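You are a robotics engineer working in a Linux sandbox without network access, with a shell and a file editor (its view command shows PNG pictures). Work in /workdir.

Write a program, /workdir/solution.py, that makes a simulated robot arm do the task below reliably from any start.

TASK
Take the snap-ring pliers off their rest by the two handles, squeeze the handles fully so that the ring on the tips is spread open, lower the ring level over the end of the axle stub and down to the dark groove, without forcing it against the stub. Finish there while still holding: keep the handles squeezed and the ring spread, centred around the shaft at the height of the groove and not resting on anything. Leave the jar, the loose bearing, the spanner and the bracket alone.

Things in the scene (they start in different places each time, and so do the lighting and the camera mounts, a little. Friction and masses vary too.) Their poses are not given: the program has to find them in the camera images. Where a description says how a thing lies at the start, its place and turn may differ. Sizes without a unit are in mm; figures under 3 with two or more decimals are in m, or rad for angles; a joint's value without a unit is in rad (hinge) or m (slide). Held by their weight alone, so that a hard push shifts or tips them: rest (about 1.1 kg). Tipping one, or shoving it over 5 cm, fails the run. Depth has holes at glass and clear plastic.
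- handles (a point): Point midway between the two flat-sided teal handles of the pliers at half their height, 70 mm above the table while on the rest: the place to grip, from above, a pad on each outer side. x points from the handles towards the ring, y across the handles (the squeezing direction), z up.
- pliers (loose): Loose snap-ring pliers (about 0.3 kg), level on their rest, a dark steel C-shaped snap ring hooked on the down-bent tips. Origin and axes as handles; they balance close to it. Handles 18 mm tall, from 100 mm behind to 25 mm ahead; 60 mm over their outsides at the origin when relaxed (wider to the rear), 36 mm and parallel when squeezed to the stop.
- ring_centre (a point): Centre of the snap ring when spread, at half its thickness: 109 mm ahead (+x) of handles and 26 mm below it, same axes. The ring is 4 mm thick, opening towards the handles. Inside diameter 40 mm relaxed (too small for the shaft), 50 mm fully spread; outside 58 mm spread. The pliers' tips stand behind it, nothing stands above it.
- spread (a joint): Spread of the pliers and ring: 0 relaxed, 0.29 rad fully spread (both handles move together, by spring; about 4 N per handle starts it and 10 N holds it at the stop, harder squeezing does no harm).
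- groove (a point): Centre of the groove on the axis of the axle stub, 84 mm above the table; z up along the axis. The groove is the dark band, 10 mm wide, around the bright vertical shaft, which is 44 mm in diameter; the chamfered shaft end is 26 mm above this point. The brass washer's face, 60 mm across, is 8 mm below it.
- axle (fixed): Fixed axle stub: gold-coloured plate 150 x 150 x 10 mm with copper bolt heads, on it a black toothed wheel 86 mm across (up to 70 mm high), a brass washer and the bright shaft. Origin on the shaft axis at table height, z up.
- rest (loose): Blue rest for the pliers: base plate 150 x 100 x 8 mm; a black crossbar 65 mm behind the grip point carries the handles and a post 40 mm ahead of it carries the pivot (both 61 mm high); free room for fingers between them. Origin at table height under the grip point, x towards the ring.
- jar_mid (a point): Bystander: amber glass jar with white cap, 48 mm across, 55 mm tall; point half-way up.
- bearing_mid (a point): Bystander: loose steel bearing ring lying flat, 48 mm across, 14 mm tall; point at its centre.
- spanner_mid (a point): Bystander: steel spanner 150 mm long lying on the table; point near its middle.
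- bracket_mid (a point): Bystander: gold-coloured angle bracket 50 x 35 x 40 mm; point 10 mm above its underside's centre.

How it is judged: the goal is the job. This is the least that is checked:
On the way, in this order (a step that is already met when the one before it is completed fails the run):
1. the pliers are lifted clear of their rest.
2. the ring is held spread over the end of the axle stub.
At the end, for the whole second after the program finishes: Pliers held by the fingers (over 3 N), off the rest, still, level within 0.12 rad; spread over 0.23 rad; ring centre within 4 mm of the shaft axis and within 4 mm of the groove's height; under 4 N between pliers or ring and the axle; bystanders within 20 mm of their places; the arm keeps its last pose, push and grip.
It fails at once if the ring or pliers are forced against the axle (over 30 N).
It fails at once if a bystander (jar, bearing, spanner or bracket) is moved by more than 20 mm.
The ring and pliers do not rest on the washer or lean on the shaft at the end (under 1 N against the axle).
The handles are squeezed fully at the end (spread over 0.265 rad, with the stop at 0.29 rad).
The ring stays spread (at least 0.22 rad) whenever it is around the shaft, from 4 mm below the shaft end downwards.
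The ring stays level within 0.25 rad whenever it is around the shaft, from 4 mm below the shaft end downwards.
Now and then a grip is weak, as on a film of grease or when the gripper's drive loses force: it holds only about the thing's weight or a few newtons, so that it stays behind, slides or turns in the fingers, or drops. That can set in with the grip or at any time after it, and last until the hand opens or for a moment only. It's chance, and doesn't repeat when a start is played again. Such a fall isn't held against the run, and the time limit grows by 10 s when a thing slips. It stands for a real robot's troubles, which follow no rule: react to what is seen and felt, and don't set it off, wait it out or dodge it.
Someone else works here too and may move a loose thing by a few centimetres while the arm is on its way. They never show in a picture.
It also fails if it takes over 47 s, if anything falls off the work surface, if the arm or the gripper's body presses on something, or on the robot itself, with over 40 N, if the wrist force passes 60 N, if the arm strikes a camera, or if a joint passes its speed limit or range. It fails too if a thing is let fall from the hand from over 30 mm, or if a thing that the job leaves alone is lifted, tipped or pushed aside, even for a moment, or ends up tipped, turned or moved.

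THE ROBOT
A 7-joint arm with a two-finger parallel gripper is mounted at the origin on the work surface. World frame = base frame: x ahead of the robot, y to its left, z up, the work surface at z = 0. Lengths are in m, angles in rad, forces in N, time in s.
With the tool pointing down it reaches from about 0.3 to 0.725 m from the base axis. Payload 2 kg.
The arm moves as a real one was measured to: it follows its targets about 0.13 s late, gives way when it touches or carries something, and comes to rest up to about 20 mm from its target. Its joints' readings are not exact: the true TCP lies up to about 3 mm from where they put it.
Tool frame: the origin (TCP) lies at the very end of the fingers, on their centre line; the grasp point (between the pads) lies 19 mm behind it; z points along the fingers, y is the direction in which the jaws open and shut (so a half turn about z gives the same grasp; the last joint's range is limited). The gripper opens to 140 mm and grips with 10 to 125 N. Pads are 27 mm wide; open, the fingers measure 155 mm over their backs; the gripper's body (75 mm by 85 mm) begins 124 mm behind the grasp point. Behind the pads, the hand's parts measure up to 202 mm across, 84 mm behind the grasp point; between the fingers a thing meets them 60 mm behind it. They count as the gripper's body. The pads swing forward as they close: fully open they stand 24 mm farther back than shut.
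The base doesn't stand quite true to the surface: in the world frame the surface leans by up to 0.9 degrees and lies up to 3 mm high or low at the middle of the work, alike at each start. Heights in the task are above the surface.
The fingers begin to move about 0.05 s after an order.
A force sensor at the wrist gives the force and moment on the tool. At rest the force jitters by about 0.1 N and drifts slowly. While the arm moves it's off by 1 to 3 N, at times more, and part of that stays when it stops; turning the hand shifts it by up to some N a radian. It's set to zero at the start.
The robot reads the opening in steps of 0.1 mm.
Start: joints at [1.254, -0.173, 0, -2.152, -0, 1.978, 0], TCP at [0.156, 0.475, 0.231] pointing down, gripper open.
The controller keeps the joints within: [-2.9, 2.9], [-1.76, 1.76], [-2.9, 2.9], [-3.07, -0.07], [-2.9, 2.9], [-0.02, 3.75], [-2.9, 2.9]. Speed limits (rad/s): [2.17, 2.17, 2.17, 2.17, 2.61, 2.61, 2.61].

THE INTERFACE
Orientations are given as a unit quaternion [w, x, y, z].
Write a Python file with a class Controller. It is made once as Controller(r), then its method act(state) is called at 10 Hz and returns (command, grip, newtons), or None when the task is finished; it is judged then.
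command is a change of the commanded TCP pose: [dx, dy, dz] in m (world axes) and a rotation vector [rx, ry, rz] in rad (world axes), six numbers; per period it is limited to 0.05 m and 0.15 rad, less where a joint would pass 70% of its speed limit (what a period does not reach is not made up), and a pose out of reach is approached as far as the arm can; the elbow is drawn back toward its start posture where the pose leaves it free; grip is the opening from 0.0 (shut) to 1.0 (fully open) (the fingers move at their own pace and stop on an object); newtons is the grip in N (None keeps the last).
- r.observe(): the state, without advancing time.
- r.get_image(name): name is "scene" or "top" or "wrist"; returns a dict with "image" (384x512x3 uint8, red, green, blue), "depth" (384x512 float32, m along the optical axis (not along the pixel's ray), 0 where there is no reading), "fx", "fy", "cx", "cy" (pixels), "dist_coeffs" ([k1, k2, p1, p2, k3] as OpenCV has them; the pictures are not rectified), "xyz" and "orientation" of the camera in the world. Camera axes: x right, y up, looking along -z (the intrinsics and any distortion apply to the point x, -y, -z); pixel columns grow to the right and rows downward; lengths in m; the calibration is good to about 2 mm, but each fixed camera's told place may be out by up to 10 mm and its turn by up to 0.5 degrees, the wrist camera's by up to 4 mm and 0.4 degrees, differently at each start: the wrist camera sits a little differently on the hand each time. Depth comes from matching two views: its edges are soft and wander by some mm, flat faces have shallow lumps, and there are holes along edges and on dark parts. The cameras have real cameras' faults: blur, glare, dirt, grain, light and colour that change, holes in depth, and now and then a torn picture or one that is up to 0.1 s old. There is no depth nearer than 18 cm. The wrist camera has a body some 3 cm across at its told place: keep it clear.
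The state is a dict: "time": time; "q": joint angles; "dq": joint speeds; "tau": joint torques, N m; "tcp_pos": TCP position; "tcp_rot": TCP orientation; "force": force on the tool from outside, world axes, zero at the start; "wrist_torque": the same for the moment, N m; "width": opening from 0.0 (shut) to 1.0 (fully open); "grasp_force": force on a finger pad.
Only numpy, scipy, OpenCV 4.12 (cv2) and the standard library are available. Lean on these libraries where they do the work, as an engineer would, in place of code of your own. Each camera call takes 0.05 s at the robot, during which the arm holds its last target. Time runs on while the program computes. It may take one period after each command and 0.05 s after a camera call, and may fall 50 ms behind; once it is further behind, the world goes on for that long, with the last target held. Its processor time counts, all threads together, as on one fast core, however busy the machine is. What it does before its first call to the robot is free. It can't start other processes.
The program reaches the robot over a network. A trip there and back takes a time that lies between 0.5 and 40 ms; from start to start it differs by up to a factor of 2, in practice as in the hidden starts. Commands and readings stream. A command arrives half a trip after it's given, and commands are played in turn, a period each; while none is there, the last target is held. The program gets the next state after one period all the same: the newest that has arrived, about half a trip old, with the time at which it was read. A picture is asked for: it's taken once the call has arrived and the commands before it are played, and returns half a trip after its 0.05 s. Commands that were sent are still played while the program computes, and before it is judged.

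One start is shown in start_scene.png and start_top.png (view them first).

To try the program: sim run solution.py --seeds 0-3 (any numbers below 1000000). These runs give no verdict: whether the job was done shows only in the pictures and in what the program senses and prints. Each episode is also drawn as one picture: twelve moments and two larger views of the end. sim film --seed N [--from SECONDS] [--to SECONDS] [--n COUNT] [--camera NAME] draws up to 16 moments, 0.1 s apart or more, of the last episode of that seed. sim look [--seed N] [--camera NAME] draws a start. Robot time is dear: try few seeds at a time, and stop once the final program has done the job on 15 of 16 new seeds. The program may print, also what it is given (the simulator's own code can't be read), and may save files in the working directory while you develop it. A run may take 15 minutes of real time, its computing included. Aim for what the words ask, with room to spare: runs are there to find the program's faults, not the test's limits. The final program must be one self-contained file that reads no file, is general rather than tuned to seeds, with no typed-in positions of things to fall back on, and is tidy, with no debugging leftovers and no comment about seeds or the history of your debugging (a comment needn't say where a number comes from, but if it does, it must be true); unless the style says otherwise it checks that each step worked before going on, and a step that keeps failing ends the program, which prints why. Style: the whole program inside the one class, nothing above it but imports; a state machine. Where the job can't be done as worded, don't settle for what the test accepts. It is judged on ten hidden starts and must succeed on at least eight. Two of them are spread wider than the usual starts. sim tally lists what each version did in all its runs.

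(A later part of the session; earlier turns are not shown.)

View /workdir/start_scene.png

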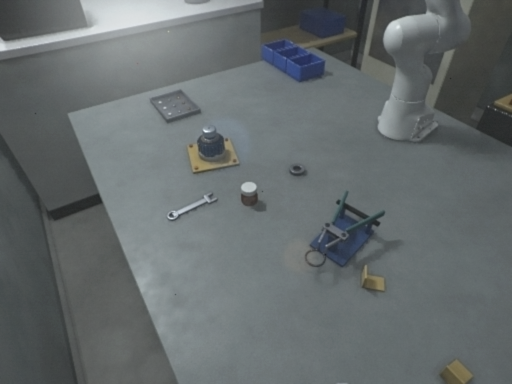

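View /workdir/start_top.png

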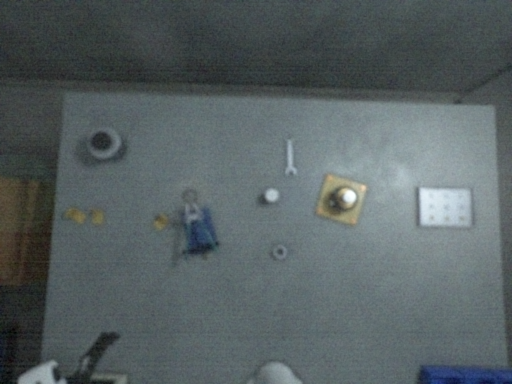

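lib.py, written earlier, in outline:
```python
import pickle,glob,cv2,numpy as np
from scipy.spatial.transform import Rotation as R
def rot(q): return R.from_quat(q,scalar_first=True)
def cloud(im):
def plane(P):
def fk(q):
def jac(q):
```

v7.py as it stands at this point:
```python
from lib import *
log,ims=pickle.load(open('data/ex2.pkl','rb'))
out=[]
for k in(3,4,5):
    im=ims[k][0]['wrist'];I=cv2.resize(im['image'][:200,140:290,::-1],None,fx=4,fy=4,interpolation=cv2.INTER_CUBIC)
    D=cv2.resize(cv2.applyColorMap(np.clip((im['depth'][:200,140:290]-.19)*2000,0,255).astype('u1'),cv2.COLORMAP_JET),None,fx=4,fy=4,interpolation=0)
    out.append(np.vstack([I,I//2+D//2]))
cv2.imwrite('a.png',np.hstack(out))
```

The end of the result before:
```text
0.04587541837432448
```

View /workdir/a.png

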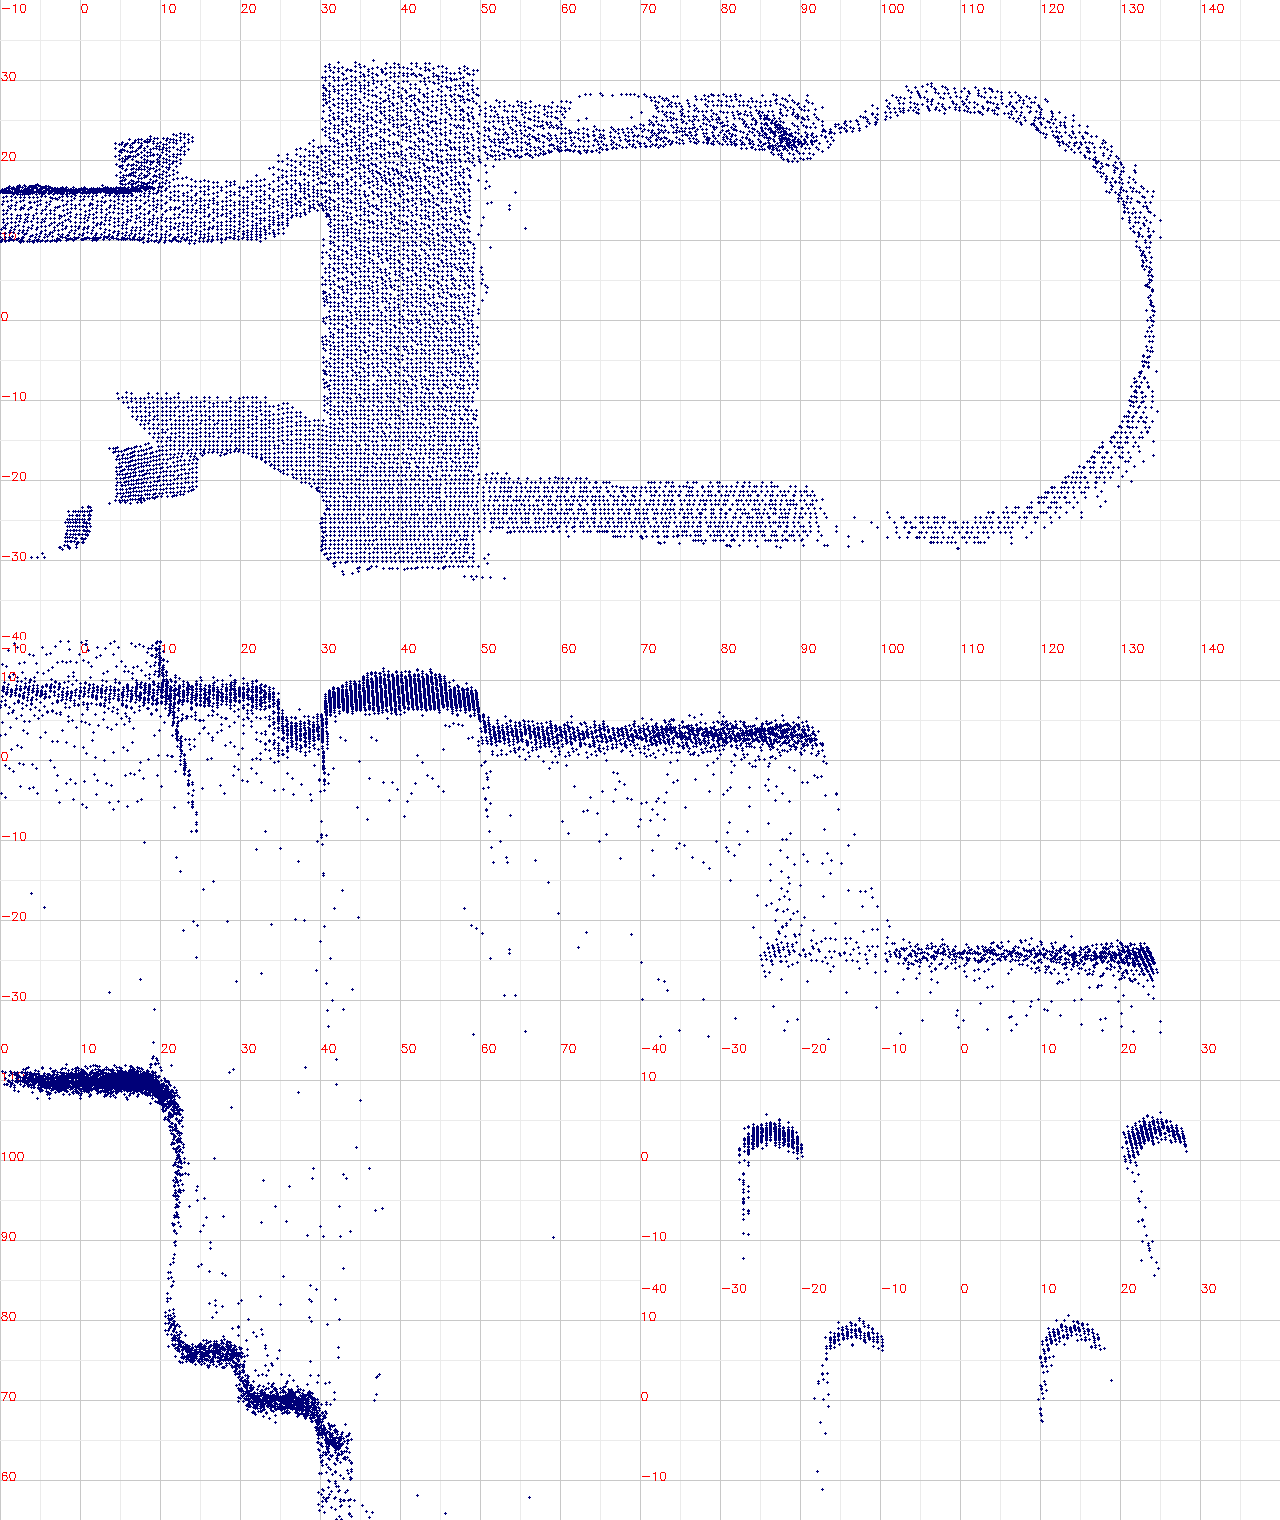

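```bash
cd /workdir; cat > solution.py <<'E'
from collections import Counter, deque

import cv2
import numpy as np
from scipy.optimize import least_squares
from scipy.spatial.transform import Rotation


class Controller:
    """Holds a snap ring, spread on its pliers, around the groove of an axle stub.

    The pliers are gripped with the wrist camera on the ring's side, so that ring and shaft
    show in the same picture and calibration errors drop out of their relative position.

    States: survey > approach > descend > squeeze > lift > carry > align > lower > settle > done.
    Each state is a generator that yields once per period and returns the next state's name.
    Poses are 4x4 matrices; units are m, rad, N and s.
    """

    # Arm: modified Denavit-Hartenberg rows (a, d, alpha in quarter turns) and joint ranges.
    LINKS = ((0, 0.333, 0), (0, 0, -1), (0, 0.316, 1), (0.0825, 0, 1),
             (-0.0825, 0.384, -1), (0, 0, 1), (0.088, 0, 1))
    FLANGE, TOOL = 0.107, 0.3509
    JOINT_LOW = np.array([-2.8, -1.66, -2.8, -2.95, -2.8, 0.1, -2.83])
    JOINT_HIGH = np.array([2.8, 1.66, 2.8, -0.5, 2.8, 3.6, 2.83])
    # Springs that pull the arm to its target, and joint friction, estimated from logged motion.
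    JOINT_SPRING = np.array([40.0, 30, 50, 25, 35, 25, 10])
    FLANGE_SPRING = np.array([400.0, 400, 400, 15, 15, 15])
    FRICTION = np.array([0.5, 1.35, 0.75, 0.7, 1.15, 0.45, 0.38])
    FRICTION_SHARE = np.array([0.25, 0.75, 0.25, 0.75, 0.75, 0.75, 0.75])

    # Things.
    FULL_SPREAD = 0.29
    PIVOT = np.array([0.040, 0.023])
    RING = np.array([0.109, 0.0, -0.026])
    SHAFT_HEIGHT, GROOVE_DEPTH = 0.110, 0.026
    WEIGHT = 2.9

    # Handling.
    STROKE, OPEN_WIDTH, GRIP_FORCE = 0.140, 0.105, 70.0
    HOVER = 0.012
    CELL = 0.004
    WORK_AREA = np.array([[0.22, -0.52], [0.86, 0.52]])

    def __init__(self, r):
        self.robot = r
        self.rays = {}
        self.tries = Counter()
        self.forces = deque(maxlen=5)
        self.read(r.observe())
        self.mount = np.linalg.inv(self.tcp) @ self.camera_pose(r.get_image("wrist"))

        self.target = self.tcp.copy()       # where the states want the TCP
        self.last_target = self.tcp.copy()
        self.expected = self.tcp.copy()     # the target after the arm's lag
        self.commanded = self.tcp.copy()    # the target plus compensation, as sent
        self.integral = np.zeros(6)
        self.last_time = self.now
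        self.coasting = False               # feedback off: friction holds the arm still
        self.opening = self.STROKE
        self.holding = False

        self.up = np.array([0.0, 0.0, 1.0])
        self.table = np.zeros(3)            # z = table . (x, y, 1)
        self.pliers = None                  # pose in the world while lying
        self.in_hand = None                 # pose in the tool frame while held
        self.spread = 0.0
        self.shaft = None                   # centre of the shaft's end face
        self.heading = 0.0                  # of the pliers at the axle
        self.free_force = np.zeros(3)
        self.enter("survey")

    # ------------------------------------------------------------------ state machine

    def act(self, state):
        self.read(state)
        self.forces.append(np.array(state["force"]))
        while self.state != "done":
            try:
                next(self.steps)
                return self.servo(), self.opening / self.STROKE, self.GRIP_FORCE
            except StopIteration as result:
                self.enter(result.value)
        return None

    def enter(self, state):
        self.state = state
        self.steps = None if state == "done" else getattr(self, "state_" + state)()

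    def read(self, state):
        self.sensed = state
        self.now = state["time"]
        self.q = np.array(state["q"])
        self.width = state["width"] * self.STROKE
        self.tcp = self.pose(state["tcp_pos"], Rotation.from_quat(np.roll(state["tcp_rot"], -1)))

    def retry(self, state, trouble, limit=3):
        """The state to go on with after a failed step, or the end if it keeps failing."""
        self.tries[trouble] += 1
        if self.tries[trouble] > limit:
            print(f"{self.now:.1f} s: giving up: {trouble}")
            return "done"
        print(f"{self.now:.1f} s: {trouble}; next: {state}")
        return state

    def state_survey(self):
        """Find the pliers and the axle roughly, from above."""
        view = self.look("top")
        yield
        self.shaft = self.find_axle(view)
        self.pliers = self.find_pliers(view, self.WORK_AREA)
        if self.shaft is None:
            return self.retry("survey", "axle not found")
        if self.pliers is None:
            return self.retry("survey", "pliers not found")
        return "approach"

    def state_approach(self):
        """Bring the wrist camera over the pliers."""
        grasp, joints = self.plan_grasp(0.09)
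        if grasp is None:
            return self.retry("survey", "pliers out of reach")
        yield from self.travel(joints)
        yield from self.wait(3)
        return "descend"

    def state_descend(self):
        """Lower the open fingers round the handles, looking again at every stop."""
        self.opening = self.OPEN_WIDTH
        for _ in range(7):
            if not (yield from self.locate_pliers()):
                yield from self.rise_to(0.17)
                return self.retry("survey", "pliers lost from sight")
            grasp, _ = self.plan_grasp(0.0)
            if grasp is None:
                yield from self.rise_to(0.17)
                return self.retry("survey", "pliers out of reach")
            error = self.difference(grasp, self.tcp)
            aside, turn = np.linalg.norm(error[:2]), np.linalg.norm(error[3:])
            if turn > 0.8:
                yield from self.rise_to(0.17)
                return self.retry("approach", "pliers have turned")
            if aside < 0.003 and abs(error[2]) < 0.003 and turn < 0.04:
                return "squeeze"
            lined_up = aside < 0.008 and turn < 0.12
            if not lined_up:
                yield from self.rise_to(grasp[2, 3] + 0.035)
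            yield from self.glide(self.raised(grasp, 0.0 if lined_up else 0.035))
            yield from self.wait(3)
        return self.retry("descend", "fingers not in place round the handles", 1)

    def state_squeeze(self):
        """Close gently, then firmly; the hand rises by what the pads swing forward."""
        self.coasting = True
        self.opening = 0.080
        yield
        while self.opening > 0.030:
            self.opening -= 0.008
            self.target = self.raised(self.target, 0.0005)
            yield
        self.opening = 0.0
        yield from self.wait(3)
        self.coasting = False
        self.in_hand = np.linalg.inv(self.tcp) @ self.pliers
        return "lift"

    def state_lift(self):
        self.holding = True
        yield from self.rise_to(self.shaft[2] + 0.045)
        yield from self.wait(2)
        self.in_hand = np.linalg.inv(self.grip_pose(0.25, 0.0, 0.017))
        for _ in range(3):
            if self.track_pliers(self.look("wrist")):
                return "carry"
            yield
        return self.retry("done", "pliers not in hand")

    def state_carry(self):
        """Take the ring over the axle, with a heading that unwinds the last joint."""
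        self.heading = np.arctan2(self.shaft[1], self.shaft[0]) + np.sign(self.q[6])
        joints = self.inverse(self.ring_pose(0.035))
        yield from self.travel(joints)
        yield from self.wait(3)
        return "align"

    def state_align(self):
        """Centre the ring just above the shaft end."""
        for _ in range(8):
            view = self.look("wrist")
            seen = self.track_pliers(view) and self.track_shaft(view, 1.0)
            yield
            if not seen:
                continue
            aside, height, tilt = self.ring_error()
            if aside < 0.001 and abs(height - self.HOVER) < 0.004 and tilt < 0.04:
                self.free_force = np.median(self.forces, axis=0)
                return "lower"
            yield from self.glide(self.ring_pose(self.HOVER), 0.04)
            yield from self.wait(4)
        return self.retry("align", "ring not centred over the shaft", 1)

    def state_lower(self):
        """Slide the ring down to the groove, watching both and feeling for contact."""
        for step, height in enumerate(np.linspace(self.HOVER, -self.GROOVE_DEPTH, 20)[1:]):
            if step % 4 == 3:
                view = self.look("wrist")
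                self.track_pliers(view)
                self.track_shaft(view, np.array([0.4, 0.4, 0.0]))
            if np.linalg.norm(self.forces[-1] - self.free_force) > 4.0:
                yield from self.glide(self.ring_pose(self.HOVER), 0.03)
                return self.retry("align", "ring touched the axle")
            self.target = self.ring_pose(height)
            yield
        return "settle"

    def state_settle(self):
        """Trim the ring's place, let the arm come to rest and confirm the result."""
        for _ in range(6):
            self.coasting = False
            self.target = self.ring_pose(-self.GROOVE_DEPTH)
            yield from self.wait(5)
            self.coasting = True
            yield from self.wait(3)
            view = self.look("wrist")
            if self.track_pliers(view) and self.track_shaft(view, 0.7):
                aside, height, tilt = self.ring_error()
                off = height + self.GROOVE_DEPTH
                push = np.linalg.norm(np.median(self.forces, axis=0) - self.free_force)
                if aside < 0.001 and abs(off) < 0.0015 and tilt < 0.05 and push < 1.0:
                    print(f"{self.now:.1f} s: ring at the groove: {aside * 1e3:.1f} mm aside, "
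                          f"{off * 1e3:+.1f} mm high, tilt {tilt:.3f} rad, "
                          f"spread {self.spread:.3f} rad, force {push:.1f} N")
                    return "done"
        return self.retry("settle", "ring not at rest at the groove", 1)

    # ------------------------------------------------------------------ goals

    def grip_pose(self, lean, skew, depth):
        """The TCP in the pliers' frame, leaning back so that the camera sees the whole ring."""
        turn = Rotation.from_euler("ZY", [skew, np.pi - lean])
        return self.pose(turn.apply([0, 0, depth]), turn)

    def plan_grasp(self, above):
        """TCP pose and joints for gripping the lying pliers, or that far above it.

        Where the last joint cannot turn far enough, the hand comes a little askew and the
        closing pads turn the pliers into line.
        """
        depth = np.clip(self.height(self.pliers[:3, 3]) - 0.006, 0.006, 0.019)
        for lean in (0.25, 0.12, 0.0):
            skew = 0.0
            for _ in range(6):
                grasp = self.raised(self.pliers @ self.grip_pose(lean, skew, depth), above)
                joints = self.inverse(grasp)
                if joints is None:
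                    break
                if np.all((joints > self.JOINT_LOW) & (joints < self.JOINT_HIGH)):
                    return grasp, joints
                limit = self.JOINT_HIGH[6] - 0.005
                skew += 0.75 * (joints[6] - np.clip(joints[6], -limit, limit))
        return None, None

    def ring_pose(self, height):
        """The TCP pose that holds the ring level on the axis, that high above the shaft end."""
        pliers = self.pose(np.zeros(3), self.upright(self.up, self.heading))
        pliers[:3, 3] = self.shaft + height * self.up - pliers[:3, :3] @ self.RING
        return pliers @ np.linalg.inv(self.in_hand)

    def ring_error(self):
        """The ring's distance from the axis, height above the shaft end and tilt."""
        pliers = self.tcp @ self.in_hand
        offset = self.apply(pliers, self.RING) - self.shaft
        height = offset @ self.up
        tilt = np.arccos(np.clip(pliers[:3, 2] @ self.up, -1, 1))
        return np.linalg.norm(offset - height * self.up), height, tilt

    # ------------------------------------------------------------------ motion

    @staticmethod
    def wait(periods):
        for _ in range(periods):
            yield

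    @staticmethod
    def ease(seconds):
        """Progress from 0 to 1, one value per period, starting and ending softly."""
        share = np.linspace(0, 1, max(2, int(np.ceil(seconds * 10))) + 1)[1:]
        return share * share * (3 - 2 * share)

    def glide(self, goal, speed=0.08):
        """Move the target along a straight line."""
        start, way = self.target, self.difference(goal, self.target)
        seconds = max(np.linalg.norm(way[:3]) / speed, np.linalg.norm(way[3:]) / 0.5)
        for share in self.ease(seconds + 0.1):
            self.target = self.moved(start, way * share)
            yield

    def rise_to(self, z):
        if z > self.target[2, 3] + 0.005:
            yield from self.glide(self.raised(self.target, z - self.target[2, 3]), 0.11)

    def travel(self, joints):
        """Move the target along a line in joint space, which turns the wrist the right way."""
        start = self.inverse(self.target)
        for share in self.ease(0.4 + np.abs(joints - start).max() / 0.95):
            self.target = self.forward(start + (joints - start) * share)[0]
            yield

    def servo(self):
        """The command that makes the soft, sticky arm follow the target."""
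        lag = 1 - np.exp((self.last_time - self.now) / 0.16)
        catch_up = lag * self.difference(self.last_target, self.expected)
        self.expected = self.moved(self.expected, catch_up)
        self.last_target, self.last_time = self.target, self.now

        _, jacobian, flange = self.forward(self.q)
        spring = np.diag(self.JOINT_SPRING) + flange.T * self.FLANGE_SPRING @ flange
        torque = jacobian[2] * self.WEIGHT * self.holding
        error = np.zeros(6)
        if not self.coasting:
            bound = np.repeat([0.004, 0.015], 3)
            error = np.clip(self.difference(self.expected, self.tcp), -bound, bound)
            fast = np.linalg.norm(catch_up[:3]) > 0.006 or np.linalg.norm(catch_up[3:]) > 0.02
            self.integral += (0.05 if fast else 0.3) * error
            self.integral = np.clip(self.integral, -8 * bound, 8 * bound)
            to_go = np.linalg.pinv(jacobian) @ self.difference(self.target, self.tcp)
            direction = np.clip((to_go - 0.1 * np.array(self.sensed["dq"])) / 0.001, -1, 1)
            torque = torque + self.FRICTION * self.FRICTION_SHARE * direction

        offset = self.integral + 0.5 * error + jacobian @ np.linalg.solve(spring, torque)
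        command = self.difference(self.moved(self.target, offset), self.commanded)
        joint_step = np.abs(np.linalg.pinv(jacobian) @ command).max()
        command /= max(1, np.linalg.norm(command[:3]) / 0.048,
                       np.linalg.norm(command[3:]) / 0.148, joint_step / 0.148)
        self.commanded = self.moved(self.commanded, command)
        return command

    def forward(self, joints):
        """TCP pose, and the Jacobians at the TCP and at the flange."""
        frame, frames = np.eye(4), []
        for (a, d, sa), angle in zip(self.LINKS, joints):
            c, s, ca = np.cos(angle), np.sin(angle), 1 - abs(sa)
            frame = frame @ np.array([[c, -s, 0, a], [s * ca, c * ca, -sa, -sa * d],
                                      [s * sa, c * sa, ca, ca * d], [0, 0, 0, 1]])
            frames.append(frame)
        axes, origins = np.array(frames)[:, :3, 2], np.array(frames)[:, :3, 3]
        tip, flange = (origins[-1] + length * axes[-1] for length in (self.TOOL, self.FLANGE))
        frame[:3, 3] = tip
        return frame, *(np.vstack([np.cross(axes, p - origins).T, axes.T]) for p in (tip, flange))

    def inverse(self, goal):
        """Joints for a TCP pose with the elbow upright, or None if there are none."""
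        free = [0, 1, 3, 4, 5, 6]
        azimuth = np.arctan2(goal[1, 3], goal[0, 3])
        twist = azimuth - np.arctan2(goal[1, 0], goal[0, 0])
        joints = np.array([azimuth, 0.1, 0.0, -2.1, 0.0, 2.3, twist])
        for _ in range(25):
            pose, jacobian, _ = self.forward(joints)
            error = self.difference(goal, pose)
            if np.abs(error).max() < 1e-5:
                # Near a half turn, the wrist stays on the side it is wound to.
                middle = 0.05 * self.q[6]
                joints[6] = (joints[6] - middle + np.pi) % (2 * np.pi) - np.pi + middle
                return joints
            joints[free] += np.clip(np.linalg.pinv(jacobian[:, free]) @ error, -0.4, 0.4)
        return None

    # ------------------------------------------------------------------ seeing

    def camera_pose(self, picture):
        return self.pose(picture["xyz"], Rotation.from_quat(np.roll(picture["orientation"], -1)))

    def look(self, camera):
        """Take a picture, add its raised points in the world and refit the table plane."""
        view = dict(self.robot.get_image(camera))
        self.read(self.robot.observe())
        view["pose"] = self.camera_pose(view)
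        view["matrix"] = np.array([[view["fx"], 0, view["cx"]],
                                   [0, view["fy"], view["cy"]], [0, 0, 1]])
        if camera not in self.rays:
            pixels = np.indices(view["depth"].shape, float)[::-1].reshape(2, -1).T.copy()
            flat = cv2.undistortPoints(pixels[:, None], view["matrix"], view["dist_coeffs"])[:, 0]
            self.rays[camera] = np.c_[flat, np.ones(len(flat))] * [1, -1, -1]
        depth = view["depth"].ravel()
        points = self.apply(view["pose"], (self.rays[camera] * depth[:, None])[depth > 0])

        low = points[::41][np.abs(points[::41, 2]) < 0.03]
        if len(low) > 300:
            plane = np.array([0.0, 0.0, np.median(low[:, 2])])
            self.table = self.fit_plane(low, plane, (0.008, 0.004, 0.003))
            self.up = self.normal(self.table)
        heights = self.height(points)
        view["points"] = points[(heights > 0.004) & (heights < 0.3)]
        return view

    def height(self, points):
        return points[..., 2] - points[..., :2] @ self.table[:2] - self.table[2]

    def project(self, view, points):
        """Pixels and depths of world points."""
        local = self.apply(np.linalg.inv(view["pose"]), points) * [1, -1, -1]
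        pixels, _ = cv2.projectPoints(local, np.zeros(3), np.zeros(3),
                                      view["matrix"], view["dist_coeffs"])
        return pixels[:, 0], local[:, 2]

    def agreement(self, view, points, tolerance):
        """The share of the visible model points that the depth picture confirms."""
        pixels, depths = self.project(view, points)
        read = cv2.remap(view["depth"], pixels[None].astype(np.float32), None, cv2.INTER_NEAREST)[0]
        visible = read > np.maximum(depths - 0.04, 0)
        confirmed = visible & (np.abs(read - depths) < tolerance)
        return confirmed.sum() / max(visible.sum(), 0.3 * len(points))

    def height_map(self, view, area):
        shape = np.round((area[1] - area[0]) / self.CELL).astype(int)
        cells = np.round((view["points"][:, :2] - area[0]) / self.CELL).astype(int)
        inside = np.all((cells >= 0) & (cells < shape), axis=1)
        heights = np.zeros(shape)
        np.maximum.at(heights, tuple(cells[inside].T), self.height(view["points"][inside]))
        return heights.astype(np.float32)

    def find_axle(self, view):
        """The shaft end, found as the three concentric steps of shaft, wheel and plate."""
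        heights = self.height_map(view, self.WORK_AREA)
        radius = np.hypot(*np.mgrid[-18:19, -18:19]) * self.CELL
        score = 0
        for inner, outer, level in ((0, 0.021, 0.110), (0.026, 0.041, 0.072), (0.05, 0.07, 0.014)):
            band = ((radius >= inner) & (radius < outer)).astype(np.float32)
            at_level = (np.abs(heights - level) < 0.009).astype(np.float32)
            score = score + cv2.filter2D(at_level, -1, band / band.sum()) / 3
        if score.max() < 0.45:
            return None
        xy = self.WORK_AREA[0] + self.CELL * np.array(np.unravel_index(score.argmax(), score.shape))
        return np.r_[xy, self.table @ np.r_[xy, 1] + self.SHAFT_HEIGHT]

    def find_pliers(self, view, area):
        """Rough pose of the lying pliers: their outline matched to thin ridges in the heights."""
        heights = self.height_map(view, area)
        ridges = cv2.morphologyEx(heights, cv2.MORPH_TOPHAT, np.ones((9, 9), np.uint8))
        ridges = cv2.GaussianBlur(np.clip(ridges / 0.008 - 0.75, 0, 1), (0, 0), 0.8)
        half = 36
        ridges = np.pad(ridges, half)
        outline = self.pliers_outline(0.0)
        best = (0.0, None, None)
        for heading in np.linspace(-np.pi, np.pi, 72, endpoint=False):
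            turned = Rotation.from_euler("z", heading).apply(outline)
            cells = np.round(turned[:, :2] / self.CELL).astype(int)
            corner = cells.min(axis=0) - 3
            template = np.zeros(cells.max(axis=0) - corner + 4, np.float32)
            template[tuple((cells - corner).T)] = 1
            template = cv2.GaussianBlur(template, (0, 0), 0.9)
            surround = cv2.dilate(template, np.ones((7, 7), np.uint8)) * (template < 0.1)
            template = template / template.sum() - surround / surround.sum()
            _, score, _, place = cv2.minMaxLoc(cv2.matchTemplate(ridges, template, cv2.TM_CCORR))
            if score > best[0]:
                best = (score, heading, np.array(place[::-1]) - corner - half)
        score, heading, cell = best
        self.dbg_score = score
        if score < 0.3:
            return None

        turned = Rotation.from_euler("z", heading).apply(outline[outline[:, 2] > 0])
        cells = np.round(turned[:, :2] / self.CELL).astype(int) + cell
        tops = cv2.dilate(heights, np.ones((3, 3), np.uint8))
        turned[:, 2] = tops[tuple(np.clip(cells, 0, np.array(tops.shape) - 1).T)] - turned[:, 2]
        level = np.array([0.0, 0.0, np.median(turned[:, 2])])
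        plane = self.fit_plane(turned, level, (0.03, 0.015, 0.008, 0.005))
        xy = area[0] + self.CELL * cell
        return self.pose(np.r_[xy, self.table @ np.r_[xy, 1] + plane[2]],
                         self.upright(self.normal(plane + self.table), heading))

    def locate_pliers(self):
        """Update the lying pliers' pose from the wrist camera, searching if they have moved."""
        for _ in range(3):
            view = self.look("wrist")
            pose, _ = self.fit_pliers(view, self.pliers, 0.0)
            if pose is None:
                guess = self.find_pliers(view, self.pliers[:2, 3] + np.array([[-0.2], [0.2]]))
                if guess is not None:
                    pose, _ = self.fit_pliers(view, guess, 0.0)
            yield
            if pose is not None:
                self.pliers = pose
                return True
        return False

    def track_pliers(self, view):
        """Update the held pliers' pose in the hand and their spread."""
        hand = view["pose"] @ np.linalg.inv(self.mount)
        pose, spread = self.fit_pliers(view, hand @ self.in_hand, self.FULL_SPREAD)
        if pose is None:
            return False
        self.in_hand, self.spread = np.linalg.inv(hand) @ pose, spread
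        return True

    def fit_pliers(self, view, pose, spread):
        """Refine the pliers' pose and spread on the depth points; None if they do not match."""
        local = self.apply(np.linalg.inv(pose), view["points"])
        near = np.all(np.abs(local - [0.02, 0, -0.008]) < [0.14, 0.075, 0.03], axis=1)
        points = self.thinned(view["points"][near], 4000)
        for reach, scale, count in ((0.016, 0.003, 400), (0.004, 0.0008, 1500)):
            local = self.apply(np.linalg.inv(pose), points)
            local = self.thinned(local[self.pliers_distance(local, spread) < reach], count)
            if len(local) < 150:
                return None, None

            def misfit(x, local=local):
                moved = (local - x[:3]) @ Rotation.from_rotvec(x[3:6]).as_matrix()
                return self.pliers_distance(moved, x[6])

            x = least_squares(misfit, np.r_[np.zeros(6), spread], loss="cauchy", f_scale=scale,
                              x_scale=[0.01] * 3 + [0.1] * 4, ftol=1e-3, max_nfev=15).x
            pose, spread = pose @ self.pose(x[:3], Rotation.from_rotvec(x[3:6])), x[6]
        self.dbg_agree = self.agreement(view, self.apply(pose, self.pliers_outline(spread)), 0.003)
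        if self.dbg_agree < 0.8:
            return None, None
        return pose, spread

    def pliers_outline(self, spread):
        """Points along the tops of handles, jaws, ring and bridge, in the pliers' frame."""
        arc = np.linspace(0.1, 1.9, 14)
        half = np.vstack([np.linspace([-0.096, 0.014, 0.009], [0.022, 0.014, 0.009], 36),
                          np.linspace([0.053, 0.0234, 0.004], [0.088, 0.0245, 0.004], 12),
                          self.RING + [0, 0, 0.002]
                          + 0.027 * np.c_[np.cos(arc), np.sin(arc), np.zeros_like(arc)]])
        pivot = np.r_[self.PIVOT, 0]
        half = Rotation.from_euler("z", spread - self.FULL_SPREAD).apply(half - pivot) + pivot
        bridge = [[x, y, 0.008] for x in (0.036, 0.04, 0.044) for y in np.arange(0.002, 0.03, 0.004)]
        half = np.vstack([half, bridge])
        return np.vstack([half, half * [1, -1, 1]])

    def pliers_distance(self, points, spread):
        """Signed distance from points in the pliers' frame to the pliers' surface."""
        flat, z = points[:, 0] + 1j * np.abs(points[:, 1]), points[:, 2]
        pivot = complex(*self.PIVOT)
        arm = (flat - pivot) * np.exp(1j * (self.FULL_SPREAD - spread)) + pivot

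        def bar(start, end, half_height):
            along = np.clip(((arm - start) / (end - start)).real, 0, 1)
            across = np.abs(arm - start - along * (end - start))
            return np.hypot(across, np.maximum(np.abs(z) - half_height + 0.004, 0)) - 0.004

        return np.minimum.reduce([
            bar(-0.096 + 0.014j, 0.021 + 0.014j, 0.009),                        # handle
            bar(0.022 + 0.014j, pivot, 0.004),                                  # neck
            bar(pivot, 0.089 + 0.0245j, 0.004),                                 # jaw
            self.box(np.abs(np.abs(arm - self.RING[0]) - 0.027) - 0.002,
                     np.abs(z - self.RING[2]) - 0.002),                         # ring
            self.box(np.abs(flat - pivot) - 0.0055, np.abs(z) - 0.0095),        # bolt
            self.box(np.abs(flat.real - pivot.real) - 0.010, flat.imag - 0.0315,
                     np.abs(z) - 0.008)])                                       # bridge

    def track_shaft(self, view, gain):
        """Move the estimate of the shaft end towards where this picture shows it."""
        frame = self.pose(self.shaft, self.upright(self.up, 0.0))
        local = self.apply(np.linalg.inv(frame), view["points"])
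        near = (np.hypot(local[:, 0], local[:, 1]) < 0.07) & (np.abs(local[:, 2] + 0.017) < 0.03)
        held = view["pose"] @ np.linalg.inv(self.mount) @ self.in_hand
        on_pliers = self.apply(np.linalg.inv(held), view["points"][near])
        local = local[near][self.pliers_distance(on_pliers, self.spread) > 0.0025]
        end = local[local[:, 2] > -0.012]
        if len(end) < 200:
            return False
        local = self.thinned(local, 2500)

        def misfit(centre):
            radius, z = np.hypot(*(local[:, :2] - centre[:2]).T), local[:, 2] - centre[2]
            shaft = np.maximum(self.box(radius - 0.022, z), (radius + z - 0.0195) / np.sqrt(2))
            return np.minimum.reduce([shaft, self.box(radius - 0.030, z + 0.034),
                                      self.box(radius - 0.040, z + 0.040)])

        centre = np.median(end, axis=0)
        for scale in (0.003, 0.0008):
            centre = least_squares(misfit, centre, loss="cauchy", f_scale=scale,
                                   ftol=1e-4, max_nfev=20).x
        centre = self.apply(frame, centre)
        self.dbg_depth = centre
        hole = self.find_centre_hole(view, centre)
        self.dbg_hole = hole
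        if hole is not None:
            centre = hole
        arc = np.linspace(0, 2 * np.pi, 40)
        rim = centre + 0.017 * np.c_[np.cos(arc), np.sin(arc), np.zeros_like(arc)]
        if self.agreement(view, rim, 0.003) < 0.7:
            return False
        self.shaft = self.shaft + gain * (centre - self.shaft)
        return True

    def find_centre_hole(self, view, centre):
        """The small dark hole in the shaft end if it shows clearly near `centre`, else None."""
        pitch = 0.00025
        grid = np.mgrid[-36:37, -36:37] * pitch
        face = centre + np.c_[grid.reshape(2, -1).T, np.zeros(grid[0].size)]
        pixels = self.project(view, face)[0].reshape(*grid[0].shape, 2).astype(np.float32)
        grey = cv2.medianBlur(cv2.cvtColor(view["image"], cv2.COLOR_RGB2GRAY), 3)
        patch = cv2.remap(grey.astype(np.float32), pixels, None, cv2.INTER_LINEAR)
        spot = (np.hypot(*grid)[12:-12, 12:-12] > 0.003).astype(np.float32)
        match = cv2.matchTemplate(patch, cv2.GaussianBlur(spot, (0, 0), 3), cv2.TM_CCOEFF_NORMED)
        _, score, _, place = cv2.minMaxLoc(match)
        shift = (np.array(place[::-1]) - 12) * pitch
        if score < 0.8 or np.linalg.norm(shift) > 0.0025:
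            return None
        return centre + np.r_[shift, 0]

    # ------------------------------------------------------------------ geometry

    @staticmethod
    def pose(position, rotation):
        matrix = np.eye(4)
        matrix[:3, :3], matrix[:3, 3] = rotation.as_matrix(), position
        return matrix

    @staticmethod
    def apply(pose, points):
        return points @ pose[:3, :3].T + pose[:3, 3]

    @staticmethod
    def difference(goal, start):
        """Shift and rotation vector that take `start` to `goal`."""
        turn = Rotation.from_matrix(goal[:3, :3] @ start[:3, :3].T)
        return np.r_[goal[:3, 3] - start[:3, 3], turn.as_rotvec()]

    def moved(self, pose, change):
        turn = Rotation.from_rotvec(change[3:]) * Rotation.from_matrix(pose[:3, :3])
        return self.pose(pose[:3, 3] + change[:3], turn)

    def raised(self, pose, rise):
        return self.moved(pose, np.array([0, 0, rise, 0, 0, 0]))

    @staticmethod
    def upright(up, heading):
        """The rotation with its z along `up` and its x towards `heading`."""
        side = np.cross(up, [np.cos(heading), np.sin(heading), 0])
        side /= np.linalg.norm(side)
        return Rotation.from_matrix(np.c_[np.cross(side, up), side, up])

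    @staticmethod
    def normal(plane):
        return np.r_[-plane[:2], 1] / np.sqrt(1 + plane[:2] @ plane[:2])

    @staticmethod
    def fit_plane(points, plane, tolerances):
        """Refit z = plane . (x, y, 1) to the points within each tolerance in turn."""
        terms = np.c_[points[:, :2], np.ones(len(points))]
        for tolerance in tolerances:
            near = np.abs(terms @ plane - points[:, 2]) < tolerance
            if near.sum() > 10:
                plane = np.linalg.lstsq(terms[near], points[near, 2], rcond=None)[0]
        return plane

    @staticmethod
    def box(*excess):
        """Signed distance to a box, from how far a point lies beyond each pair of faces."""
        excess = np.array(excess)
        return np.linalg.norm(np.maximum(excess, 0), axis=0) + np.minimum(excess.max(axis=0), 0)

    @staticmethod
    def thinned(points, count):
        return points[np.linspace(0, len(points) - 1, min(count, len(points))).astype(int)]
E
cat > devtail.py <<'E'

import pickle as _pk, os as _os, time as _tm
np.set_printoptions(precision=2,suppress=True,linewidth=170)
_Base=Controller
class Controller(_Base):
    def __init__(s,r):
        s.L=[];s.V=[];s.T=[];s.id=f'{int(_tm.time())%100000}_{_os.getpid()}';print('log',s.id);super().__init__(r)
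    def say(s,*a): s.T.append(f'{s.now:5.1f} '+' '.join(str(x) for x in a))
    def dump(s):
        _pk.dump((s.L,s.V),open(f'data/r_{s.id}.pkl','wb'));open(f'data/r_{s.id}.txt','w').write('\n'.join(s.T)+'\n')
    def enter(s,n):
        s.say('==',n,'w %.1f'%(s.width*1e3),'q',s.q,'F',s.sensed['force']);super().enter(n)
    def act(s,st):
        try:o=super().act(st)
        except Exception: s.dump();raise
        s.L.append((st,s.state,s.target,s.expected,s.commanded,s.in_hand,s.shaft))
        if o is None:
            print('max|q7| %.3f'%max(abs(l[0]['q'][6]) for l in s.L))
        if o is None or 45<st['time']<45.15:s.dump()
        return o
    def look(s,c):
        v=super().look(c);s.V.append(({c:{k:x for k,x in v.items() if k!='points'}},s.sensed));return v
    def find_pliers(s,v,a):
        t=_tm.process_time();o=super().find_pliers(v,a);s.say('find',getattr(s,'dbg_score',0),None if o is None else (o[:3,3]*1e3,o[:3,2]),'cpu %.3f'%(_tm.process_time()-t));return o
    def fit_pliers(s,v,p,sp):
        t=_tm.process_time();o=super().fit_pliers(v,p,sp);t=_tm.process_time()-t
        if o[0] is None:s.say('fit FAIL',getattr(s,'dbg_agree',0))
        else:
            h=np.linalg.inv(v['pose']@np.linalg.inv(s.mount))@o[0]
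            s.say('fit %.2f'%getattr(s,'dbg_agree',0),'w',o[0][:3,3]*1e3,'grip',h[:3,3]*1e3,'ring',s.apply(h,s.RING)*1e3,'rot',(Rotation.from_euler('y',np.pi)*Rotation.from_matrix(h[:3,:3])).as_rotvec()*1e3//1,'sp %.3f cpu %.3f'%(o[1],t))
        return o
    def track_shaft(s,v,g):
        t=_tm.process_time();o=super().track_shaft(v,g);h=getattr(s,'dbg_hole',None)
        s.say('  shaft',o,s.shaft*1e3,'hole-depth',None if h is None else (h-s.dbg_depth)*1e3,'err',np.array(s.ring_error())*1e3,'F',s.sensed['force'],'cpu %.3f'%(_tm.process_time()-t));return o
E
cat > go.sh <<'E'
cat solution.py devtail.py $2 > dev.py; sim run dev.py --seeds $1 | tee last.txt
python3 - <<'P'
import re,os
for s,i in re.findall(r'seed (\d+): .*?log (\S+)',open('last.txt').read(),re.S):
    for e in('pkl','txt'):
        if os.path.exists(f'data/r_{i}.{e}'):os.replace(f'data/r_{i}.{e}',f'data/s{s}.{e}')
P
E
cat > off.py <<'E'
from lib import *
from solution import Controller
import time
class Rb:
    def __init__(s,d):s.d=d
    def observe(s):return s.d['st']
    def get_image(s,n):return s.d[n]
def mk(f='data/c0_0_868.pkl'):
    return Controller(Rb(pickle.load(open(f,'rb'))))
if __name__=='__main__':
  for f in sorted(glob.glob('data/c0_*'),reverse=True):
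    c=mk(f);t=time.process_time();v=c.look('top');c.shaft=c.find_axle(v);c.pliers=c.find_pliers(v,c.WORK_AREA);print(c.shaft,c.dbg_score,c.pliers[:3,3],c.pliers[:3,0],c.plan_grasp(.09)[1],time.process_time()-t)
  log,ims=pickle.load(open('data/ex2.pkl','rb'))
  for k,(d,st) in enumerate(ims):
    c.robot.d=dict(d,st=st);t=time.process_time();v=c.look('wrist');t1=time.process_time()
    if k<2:p,s=c.fit_pliers(v,c.pliers,0);print(c.dbg_agree,p,s);c.in_hand=np.linalg.inv(c.grip_pose(.25,0,.017))
    else:print(c.track_pliers(v),c.dbg_agree,c.apply(c.in_hand,c.RING),c.spread)
    if k>3:print(c.track_shaft(v,1),c.dbg_depth,c.dbg_hole)
    print(t1-t,time.process_time()-t1)
E
OMP_NUM_THREADS=1 python3 off.py
```

```text
[0.464  0.304  0.1062] 0.3103664815425873 [ 0.472  -0.188   0.0641] [0.966  0.2583 0.0107] [-0.4712 -0.1767  0.     -2.4753  0.323   2.4391  2.1817] 0.10022495999999997
[0.472  0.24   0.1148] 0.33127593994140625 [ 0.524  -0.16    0.0777] [0.9659 0.2588 0.0115] [-0.3587 -0.115   0.     -2.3841  0.2483  2.466   2.3428] 0.09087464899999997
Traceback (most recent call last):
  File "/workdir/off.py", line 12, in <module>
    c=mk(f);t=time.process_time();v=c.look('top');c.shaft=c.find_axle(v);c.pliers=c.find_pliers(v,c.WORK_AREA);print(c.shaft,c.dbg_score,c.pliers[:3,3],c.pliers[:3,0],c.plan_grasp(.09)[1],time.process_time()-t)
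                                                                                                                                         ~~~~~~~~^^^^^^
TypeError: 'NoneType' object is not subscriptable
```

```bash
cd /workdir; python3 - <<'E'
s=open('solution.py').read()
a='''            template = cv2.GaussianBlur(template, (0, 0), 0.9)
            surround = cv2.dilate(template, np.ones((7, 7), np.uint8)) * (template < 0.1)
'''
b='''            gap = cv2.distanceTransform(np.uint8(template == 0), cv2.DIST_L2, 3)
            surround = np.float32((gap > 2.5) & (gap < 4.5))
'''
assert a in s
s=s.replace(a,b).replace("cells.min(axis=0) - 3","cells.min(axis=0) - 4").replace("- corner + 4,","- corner + 5,")
open('solution.py','w').write(s)
s=open('off.py').read()
s=s.replace("time.process_time()-t)\n  log","time.process_time()-t)\n    v['points']=v['points'][np.linalg.norm(v['points']-c.pliers[:3,3],axis=1)>.15];c.find_pliers(v,c.WORK_AREA);print('  without',c.dbg_score)\n  log")
open('off.py','w').write(s)
E
OMP_NUM_THREADS=1 python3 off.py
```

```text
[0.464  0.304  0.1062] 0.44875016808509827 [ 0.472  -0.188   0.0641] [0.966  0.2583 0.0107] [-0.4712 -0.1767  0.     -2.4753  0.323   2.4391  2.1817] 0.10211238
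  without 0.3342597782611847
[0.472  0.24   0.1148] 0.47392380237579346 [ 0.524  -0.16    0.0777] [0.9659 0.2588 0.0115] [-0.3587 -0.115   0.     -2.3841  0.2483  2.466   2.3428] 0.08988972999999995
  without 0.3079361617565155
[ 0.652 -0.188  0.112] 0.402850866317749 [0.564  0.192  0.0702] [ 0.9057 -0.4225  0.0337] [ 0.4086  0.0451  0.     -2.2085 -0.3194  2.4219 -2.0727] 0.08283639999999992
  without 0.3015337586402893
[ 0.604  -0.076   0.1129] 0.39787551760673523 [0.576  0.196  0.0711] [ 0.9995 -0.0006  0.0306] [ 0.3535  0.0275  0.     -2.2577 -0.1396  2.5514 -2.6796] 0.08073396999999993
  without 0.32029831409454346
0.8486842105263158 [[ 0.9999  0.0092  0.0104  0.5573]
 [-0.0093  0.9999  0.0123  0.1949]
 [-0.0102 -0.0124  0.9999  0.067 ]
 [ 0.      0.      0.      1.    ]] 0.0026594947489701586
0.01841591999999992 0.02623079000000006
0.8473282442748091 [[ 0.9999  0.0079  0.0112  0.5572]
 [-0.008   0.9999  0.0113  0.1959]
 [-0.0111 -0.0113  0.9999  0.0669]
 [ 0.      0.      0.      1.    ]] 0.0009338946759157392
0.004076920000000039 0.023169600000000012
True 0.9905660377358491 [-0.0987 -0.0015  0.0356] 0.29622094532131776
0.003987089999999971 0.016322669999999984
True 0.9803921568627451 [-0.0993 -0.0013  0.0351] 0.2964322324600688
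0.003988299999999945 0.011475690000000038
True 0.9811320754716981 [-0.0993 -0.0013  0.0349] 0.29600834080019794
True [ 0.59   -0.0764  0.1084] [ 0.59   -0.0762  0.1084]
0.004022640000000077 0.02174231999999987
True 0.9622641509433962 [-0.0994 -0.0014  0.0349] 0.294580902557642
True [ 0.5902 -0.0764  0.1083] [ 0.5902 -0.0761  0.1083]
0.004158470000000136 0.021255839999999804
True 0.9714285714285714 [-0.0993 -0.0015  0.0349] 0.2959416955693995
True [ 0.59   -0.0764  0.1084] [ 0.59   -0.0762  0.1084]
0.004165570000000063 0.02350253999999996
```

```bash
cd /workdir; cat > v9.py <<'E'
from off import *
O=[]
for f in sorted(glob.glob('data/c0_*'))[:3]:
    c=mk(f);v=c.look('top');h=c.height_map(v,c.WORK_AREA);r=cv2.morphologyEx(h, cv2.MORPH_TOPHAT, np.ones((9, 9), np.uint8))
    p=c.find_pliers(v,c.WORK_AREA);o=((c.apply(p,c.pliers_outline(0))[:,:2]-c.WORK_AREA[0])/c.CELL+.5)*4
    I=cv2.cvtColor(cv2.resize(np.hstack([np.clip(r/.008-.75,0,1),np.clip(h/.1,0,1)])*255,None,fx=4,fy=4,interpolation=0).astype('u1'),cv2.COLOR_GRAY2BGR)
    for a,b in o:cv2.circle(I,(int(b),int(a)),1,(0,0,255),-1)
    O.append(I[120:560])
cv2.imwrite('a.png',np.vstack(O))
E
python3 v9.py
```

View /workdir/a.png

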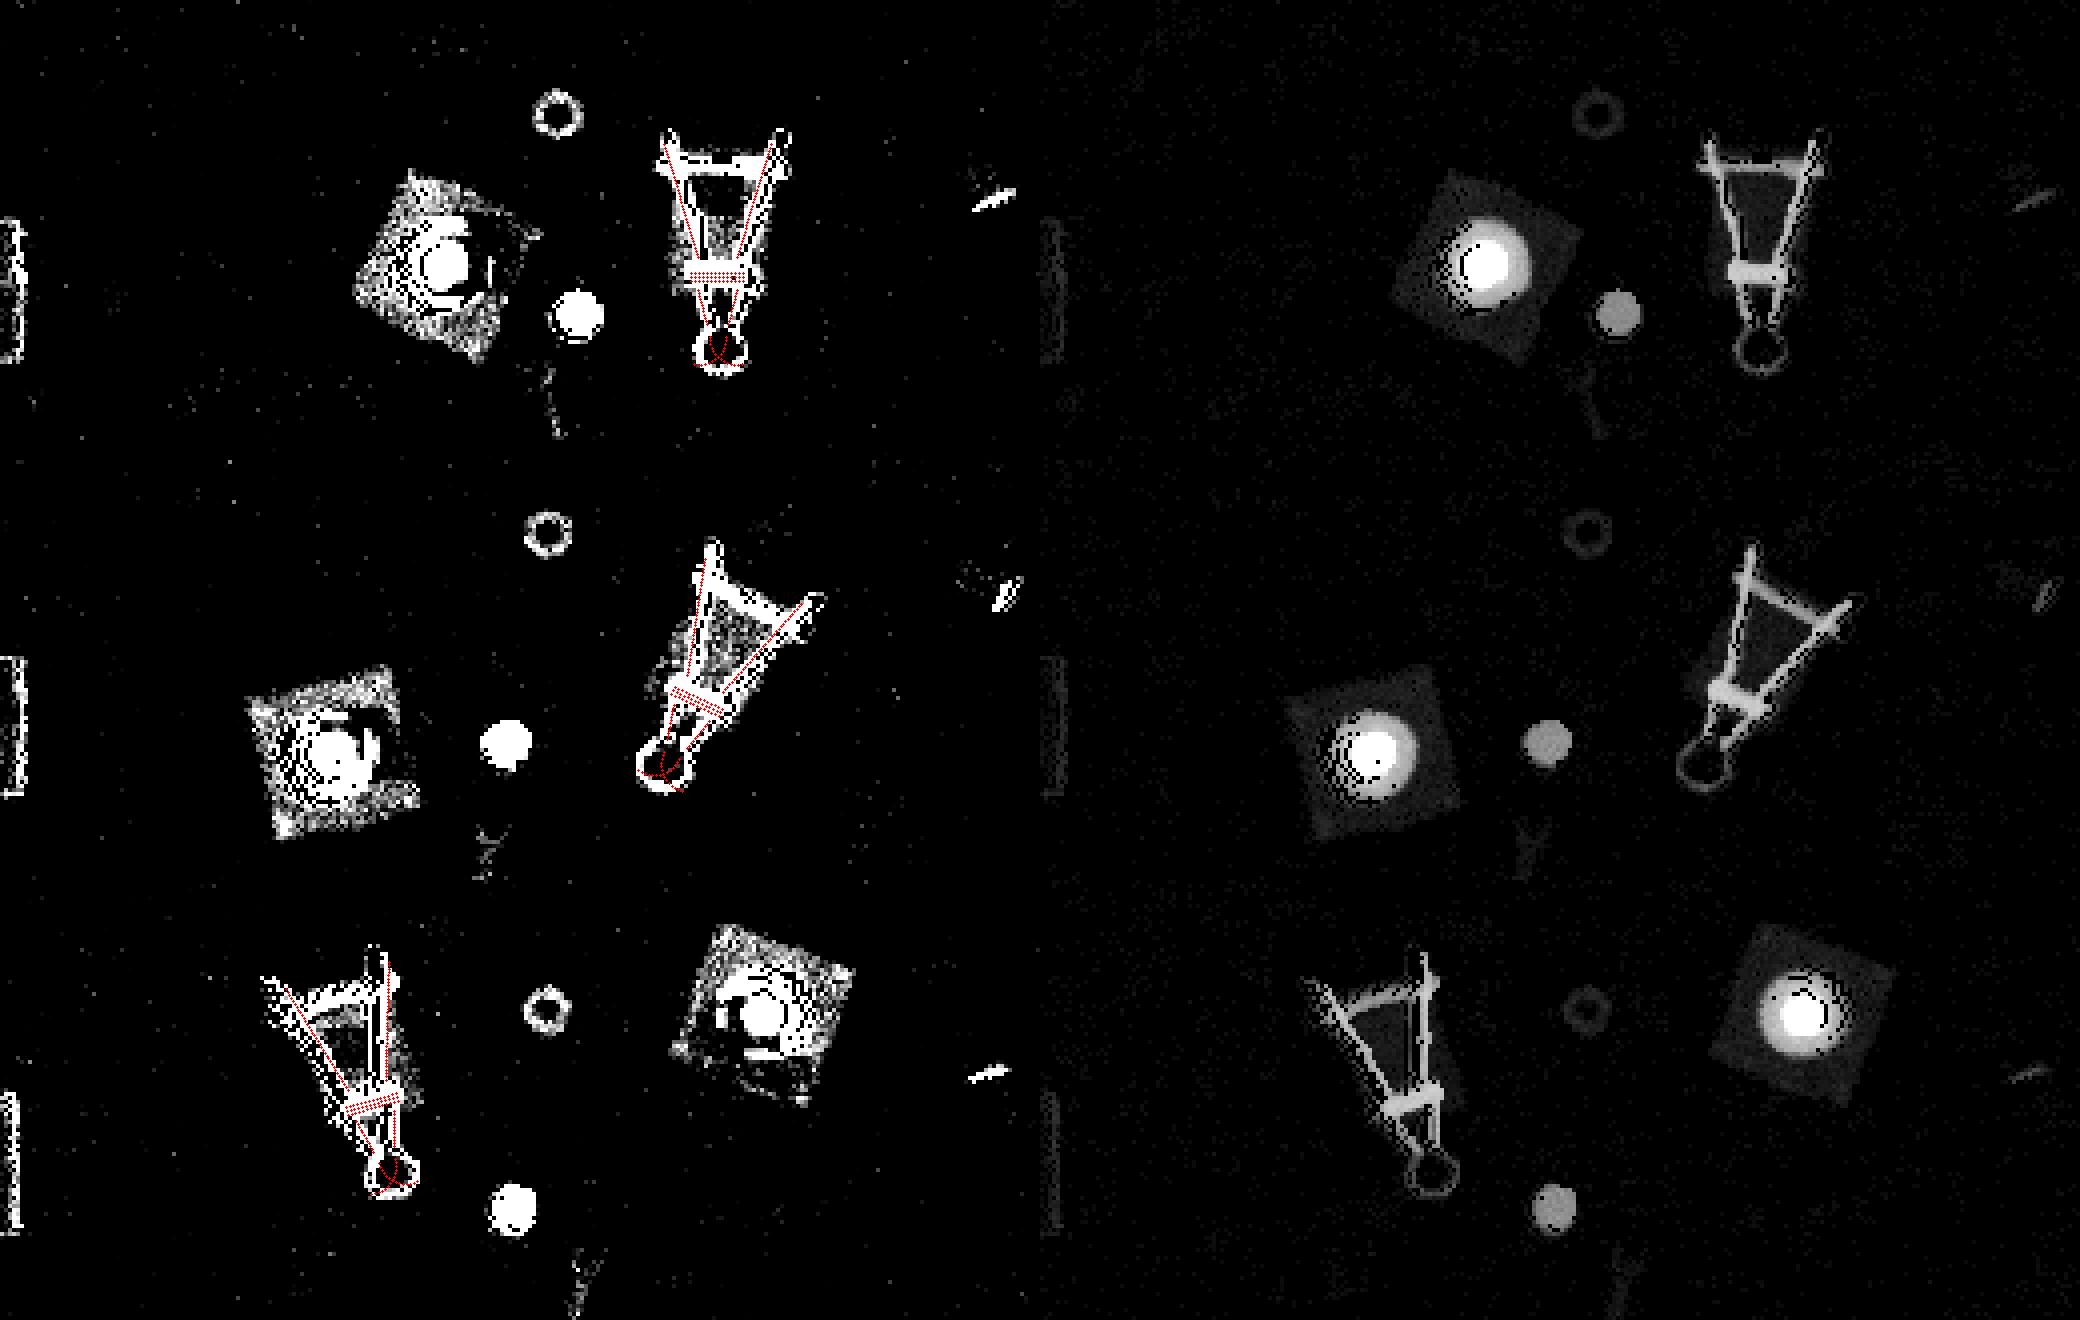

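```bash
cd /workdir; cat > ed.py <<'E'
def ed(*pairs,f='solution.py'):
    s=open(f).read()
    for a,b in zip(pairs[::2],pairs[1::2]):
        assert s.count(a)==1,(s.count(a),a)
        s=s.replace(a,b)
    open(f,'w').write(s)
E
python3 - <<'E'
from ed import ed
ed('''        arc = np.linspace(0.1, 1.9, 14)
''','',
'''0.004], 12),
                          self.RING + [0, 0, 0.002]
                          + 0.027 * np.c_[np.cos(arc), np.sin(arc), np.zeros_like(arc)]])''','0.004], 12)])',
'''        half = np.vstack([half, bridge])
''','''        centre, radius = self.ring_circle(spread)
        ring = [[centre + radius * np.cos(angle), radius * np.sin(angle), self.RING[2] + 0.002]
                for angle in np.linspace(0.1, 1.9, 14)]
        half = np.vstack([half, bridge, ring])
''',
'''    def pliers_outline(''','''    def ring_circle(self, spread):
        """The ring's centre along the pliers' x and its mean radius."""
        relaxed = 1 - min(spread / self.FULL_SPREAD, 1)
        return self.RING[0] + 0.004 * relaxed, 0.027 - 0.005 * relaxed

    def pliers_outline(''',
'''spread)) + pivot

''','''spread)) + pivot
        centre, radius = self.ring_circle(spread)

''',
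'np.abs(arm - self.RING[0]) - 0.027)','np.abs(flat - centre) - radius)',
'''        view["points"] = points[(heights > 0.004) & (heights < 0.3)]
''','''        view["cloud"] = np.c_[points[:, :2], heights]
        view["points"] = points[heights > 0.004]
''',
'''        shape = np.round((area''','''        """Heights above the table on a grid; gaps take their lowest neighbour's height."""
        shape = np.round((area''',
'np.round((view["points"][:, :2] - area[0])','np.round((view["cloud"][:, :2] - area[0])',
'''(cells < shape), axis=1)
        heights = np.zeros(shape)
        np.maximum.at(heights, tuple(cells[inside].T), self.height(view["points"][inside]))
        return heights.astype(np.float32)
''','''(cells < shape), axis=1) & (view["cloud"][:, 2] < 0.16)
        heights = np.full(shape, -1.0)
        np.maximum.at(heights, tuple(cells[inside].T), view["cloud"][inside, 2])
        gaps = heights == -1
        heights[gaps] = 1
        heights[gaps] = cv2.erode(heights, np.ones((3, 3), np.uint8))[gaps]
        return np.float32(np.where(heights == 1, 0, np.maximum(heights, 0)))
''',
'''        ridges = cv2.morphologyEx(heights, cv2.MORPH_TOPHAT, np.ones((9, 9), np.uint8))
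        ridges = cv2.GaussianBlur(np.clip(ridges / 0.008 - 0.75, 0, 1), (0, 0), 0.8)
''','''        window = np.ones((7, 7), np.uint8)
        ridges = cv2.morphologyEx(heights, cv2.MORPH_TOPHAT, window)
        ridges = cv2.GaussianBlur(ridges / np.maximum(cv2.dilate(ridges, window), 0.014), (0, 0), 0.7)
''',
'''                best = (score, heading, np.array(place[::-1]) - corner - half)''','''                best = (score, heading, np.array(place[::-1]) - corner - half)''')
E
OMP_NUM_THREADS=1 python3 off.py | head -20
```

```text
[0.464  0.304  0.1062] 0.5371520519256592 [ 0.472  -0.192   0.0629] [0.9657 0.2576 0.0315] [-0.4784 -0.1837  0.     -2.4947  0.347   2.4696  2.1507] 0.10418111000000002
  without 0.5371520519256592
[0.472  0.24   0.1148] 0.5735293626785278 [ 0.52   -0.164   0.0778] [0.9658 0.2586 0.0184] [-0.3737 -0.1214  0.     -2.3912  0.2688  2.4631  2.3143] 0.10011619000000005
  without 0.5735293626785278
[ 0.652 -0.188  0.112] 0.5921225547790527 [0.56   0.196  0.0707] [ 0.9054 -0.422   0.0477] [ 0.4248  0.0384  0.     -2.2169 -0.3473  2.4193 -2.0381] 0.09605448999999999
  without 0.5921225547790527
[ 0.604  -0.076   0.1129] 0.5726791620254517 [0.572  0.2    0.0713] [ 0.9994 -0.0008  0.0338] [ 0.362   0.0186  0.     -2.2701 -0.1423  2.5581 -2.6681] 0.10232810000000003
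  without 0.5726791620254517
0.9870967741935484 [[ 0.9999  0.0091  0.0101  0.5571]
 [-0.0092  0.9999  0.0099  0.1949]
 [-0.01   -0.0099  0.9999  0.067 ]
 [ 0.      0.      0.      1.    ]] 0.002582621138672115
0.019855410000000018 0.023040100000000008
1.0 [[ 0.9999  0.0081  0.0121  0.5572]
 [-0.0082  0.9999  0.0118  0.1959]
 [-0.012  -0.0119  0.9999  0.067 ]
 [ 0.      0.      0.      1.    ]] 0.0020649078671122977
0.00512809000000003 0.02581423999999999
True 0.9905660377358491 [-0.0988 -0.0015  0.0356] 0.3011116673175355
0.00495050000000008 0.017825969999999858
```

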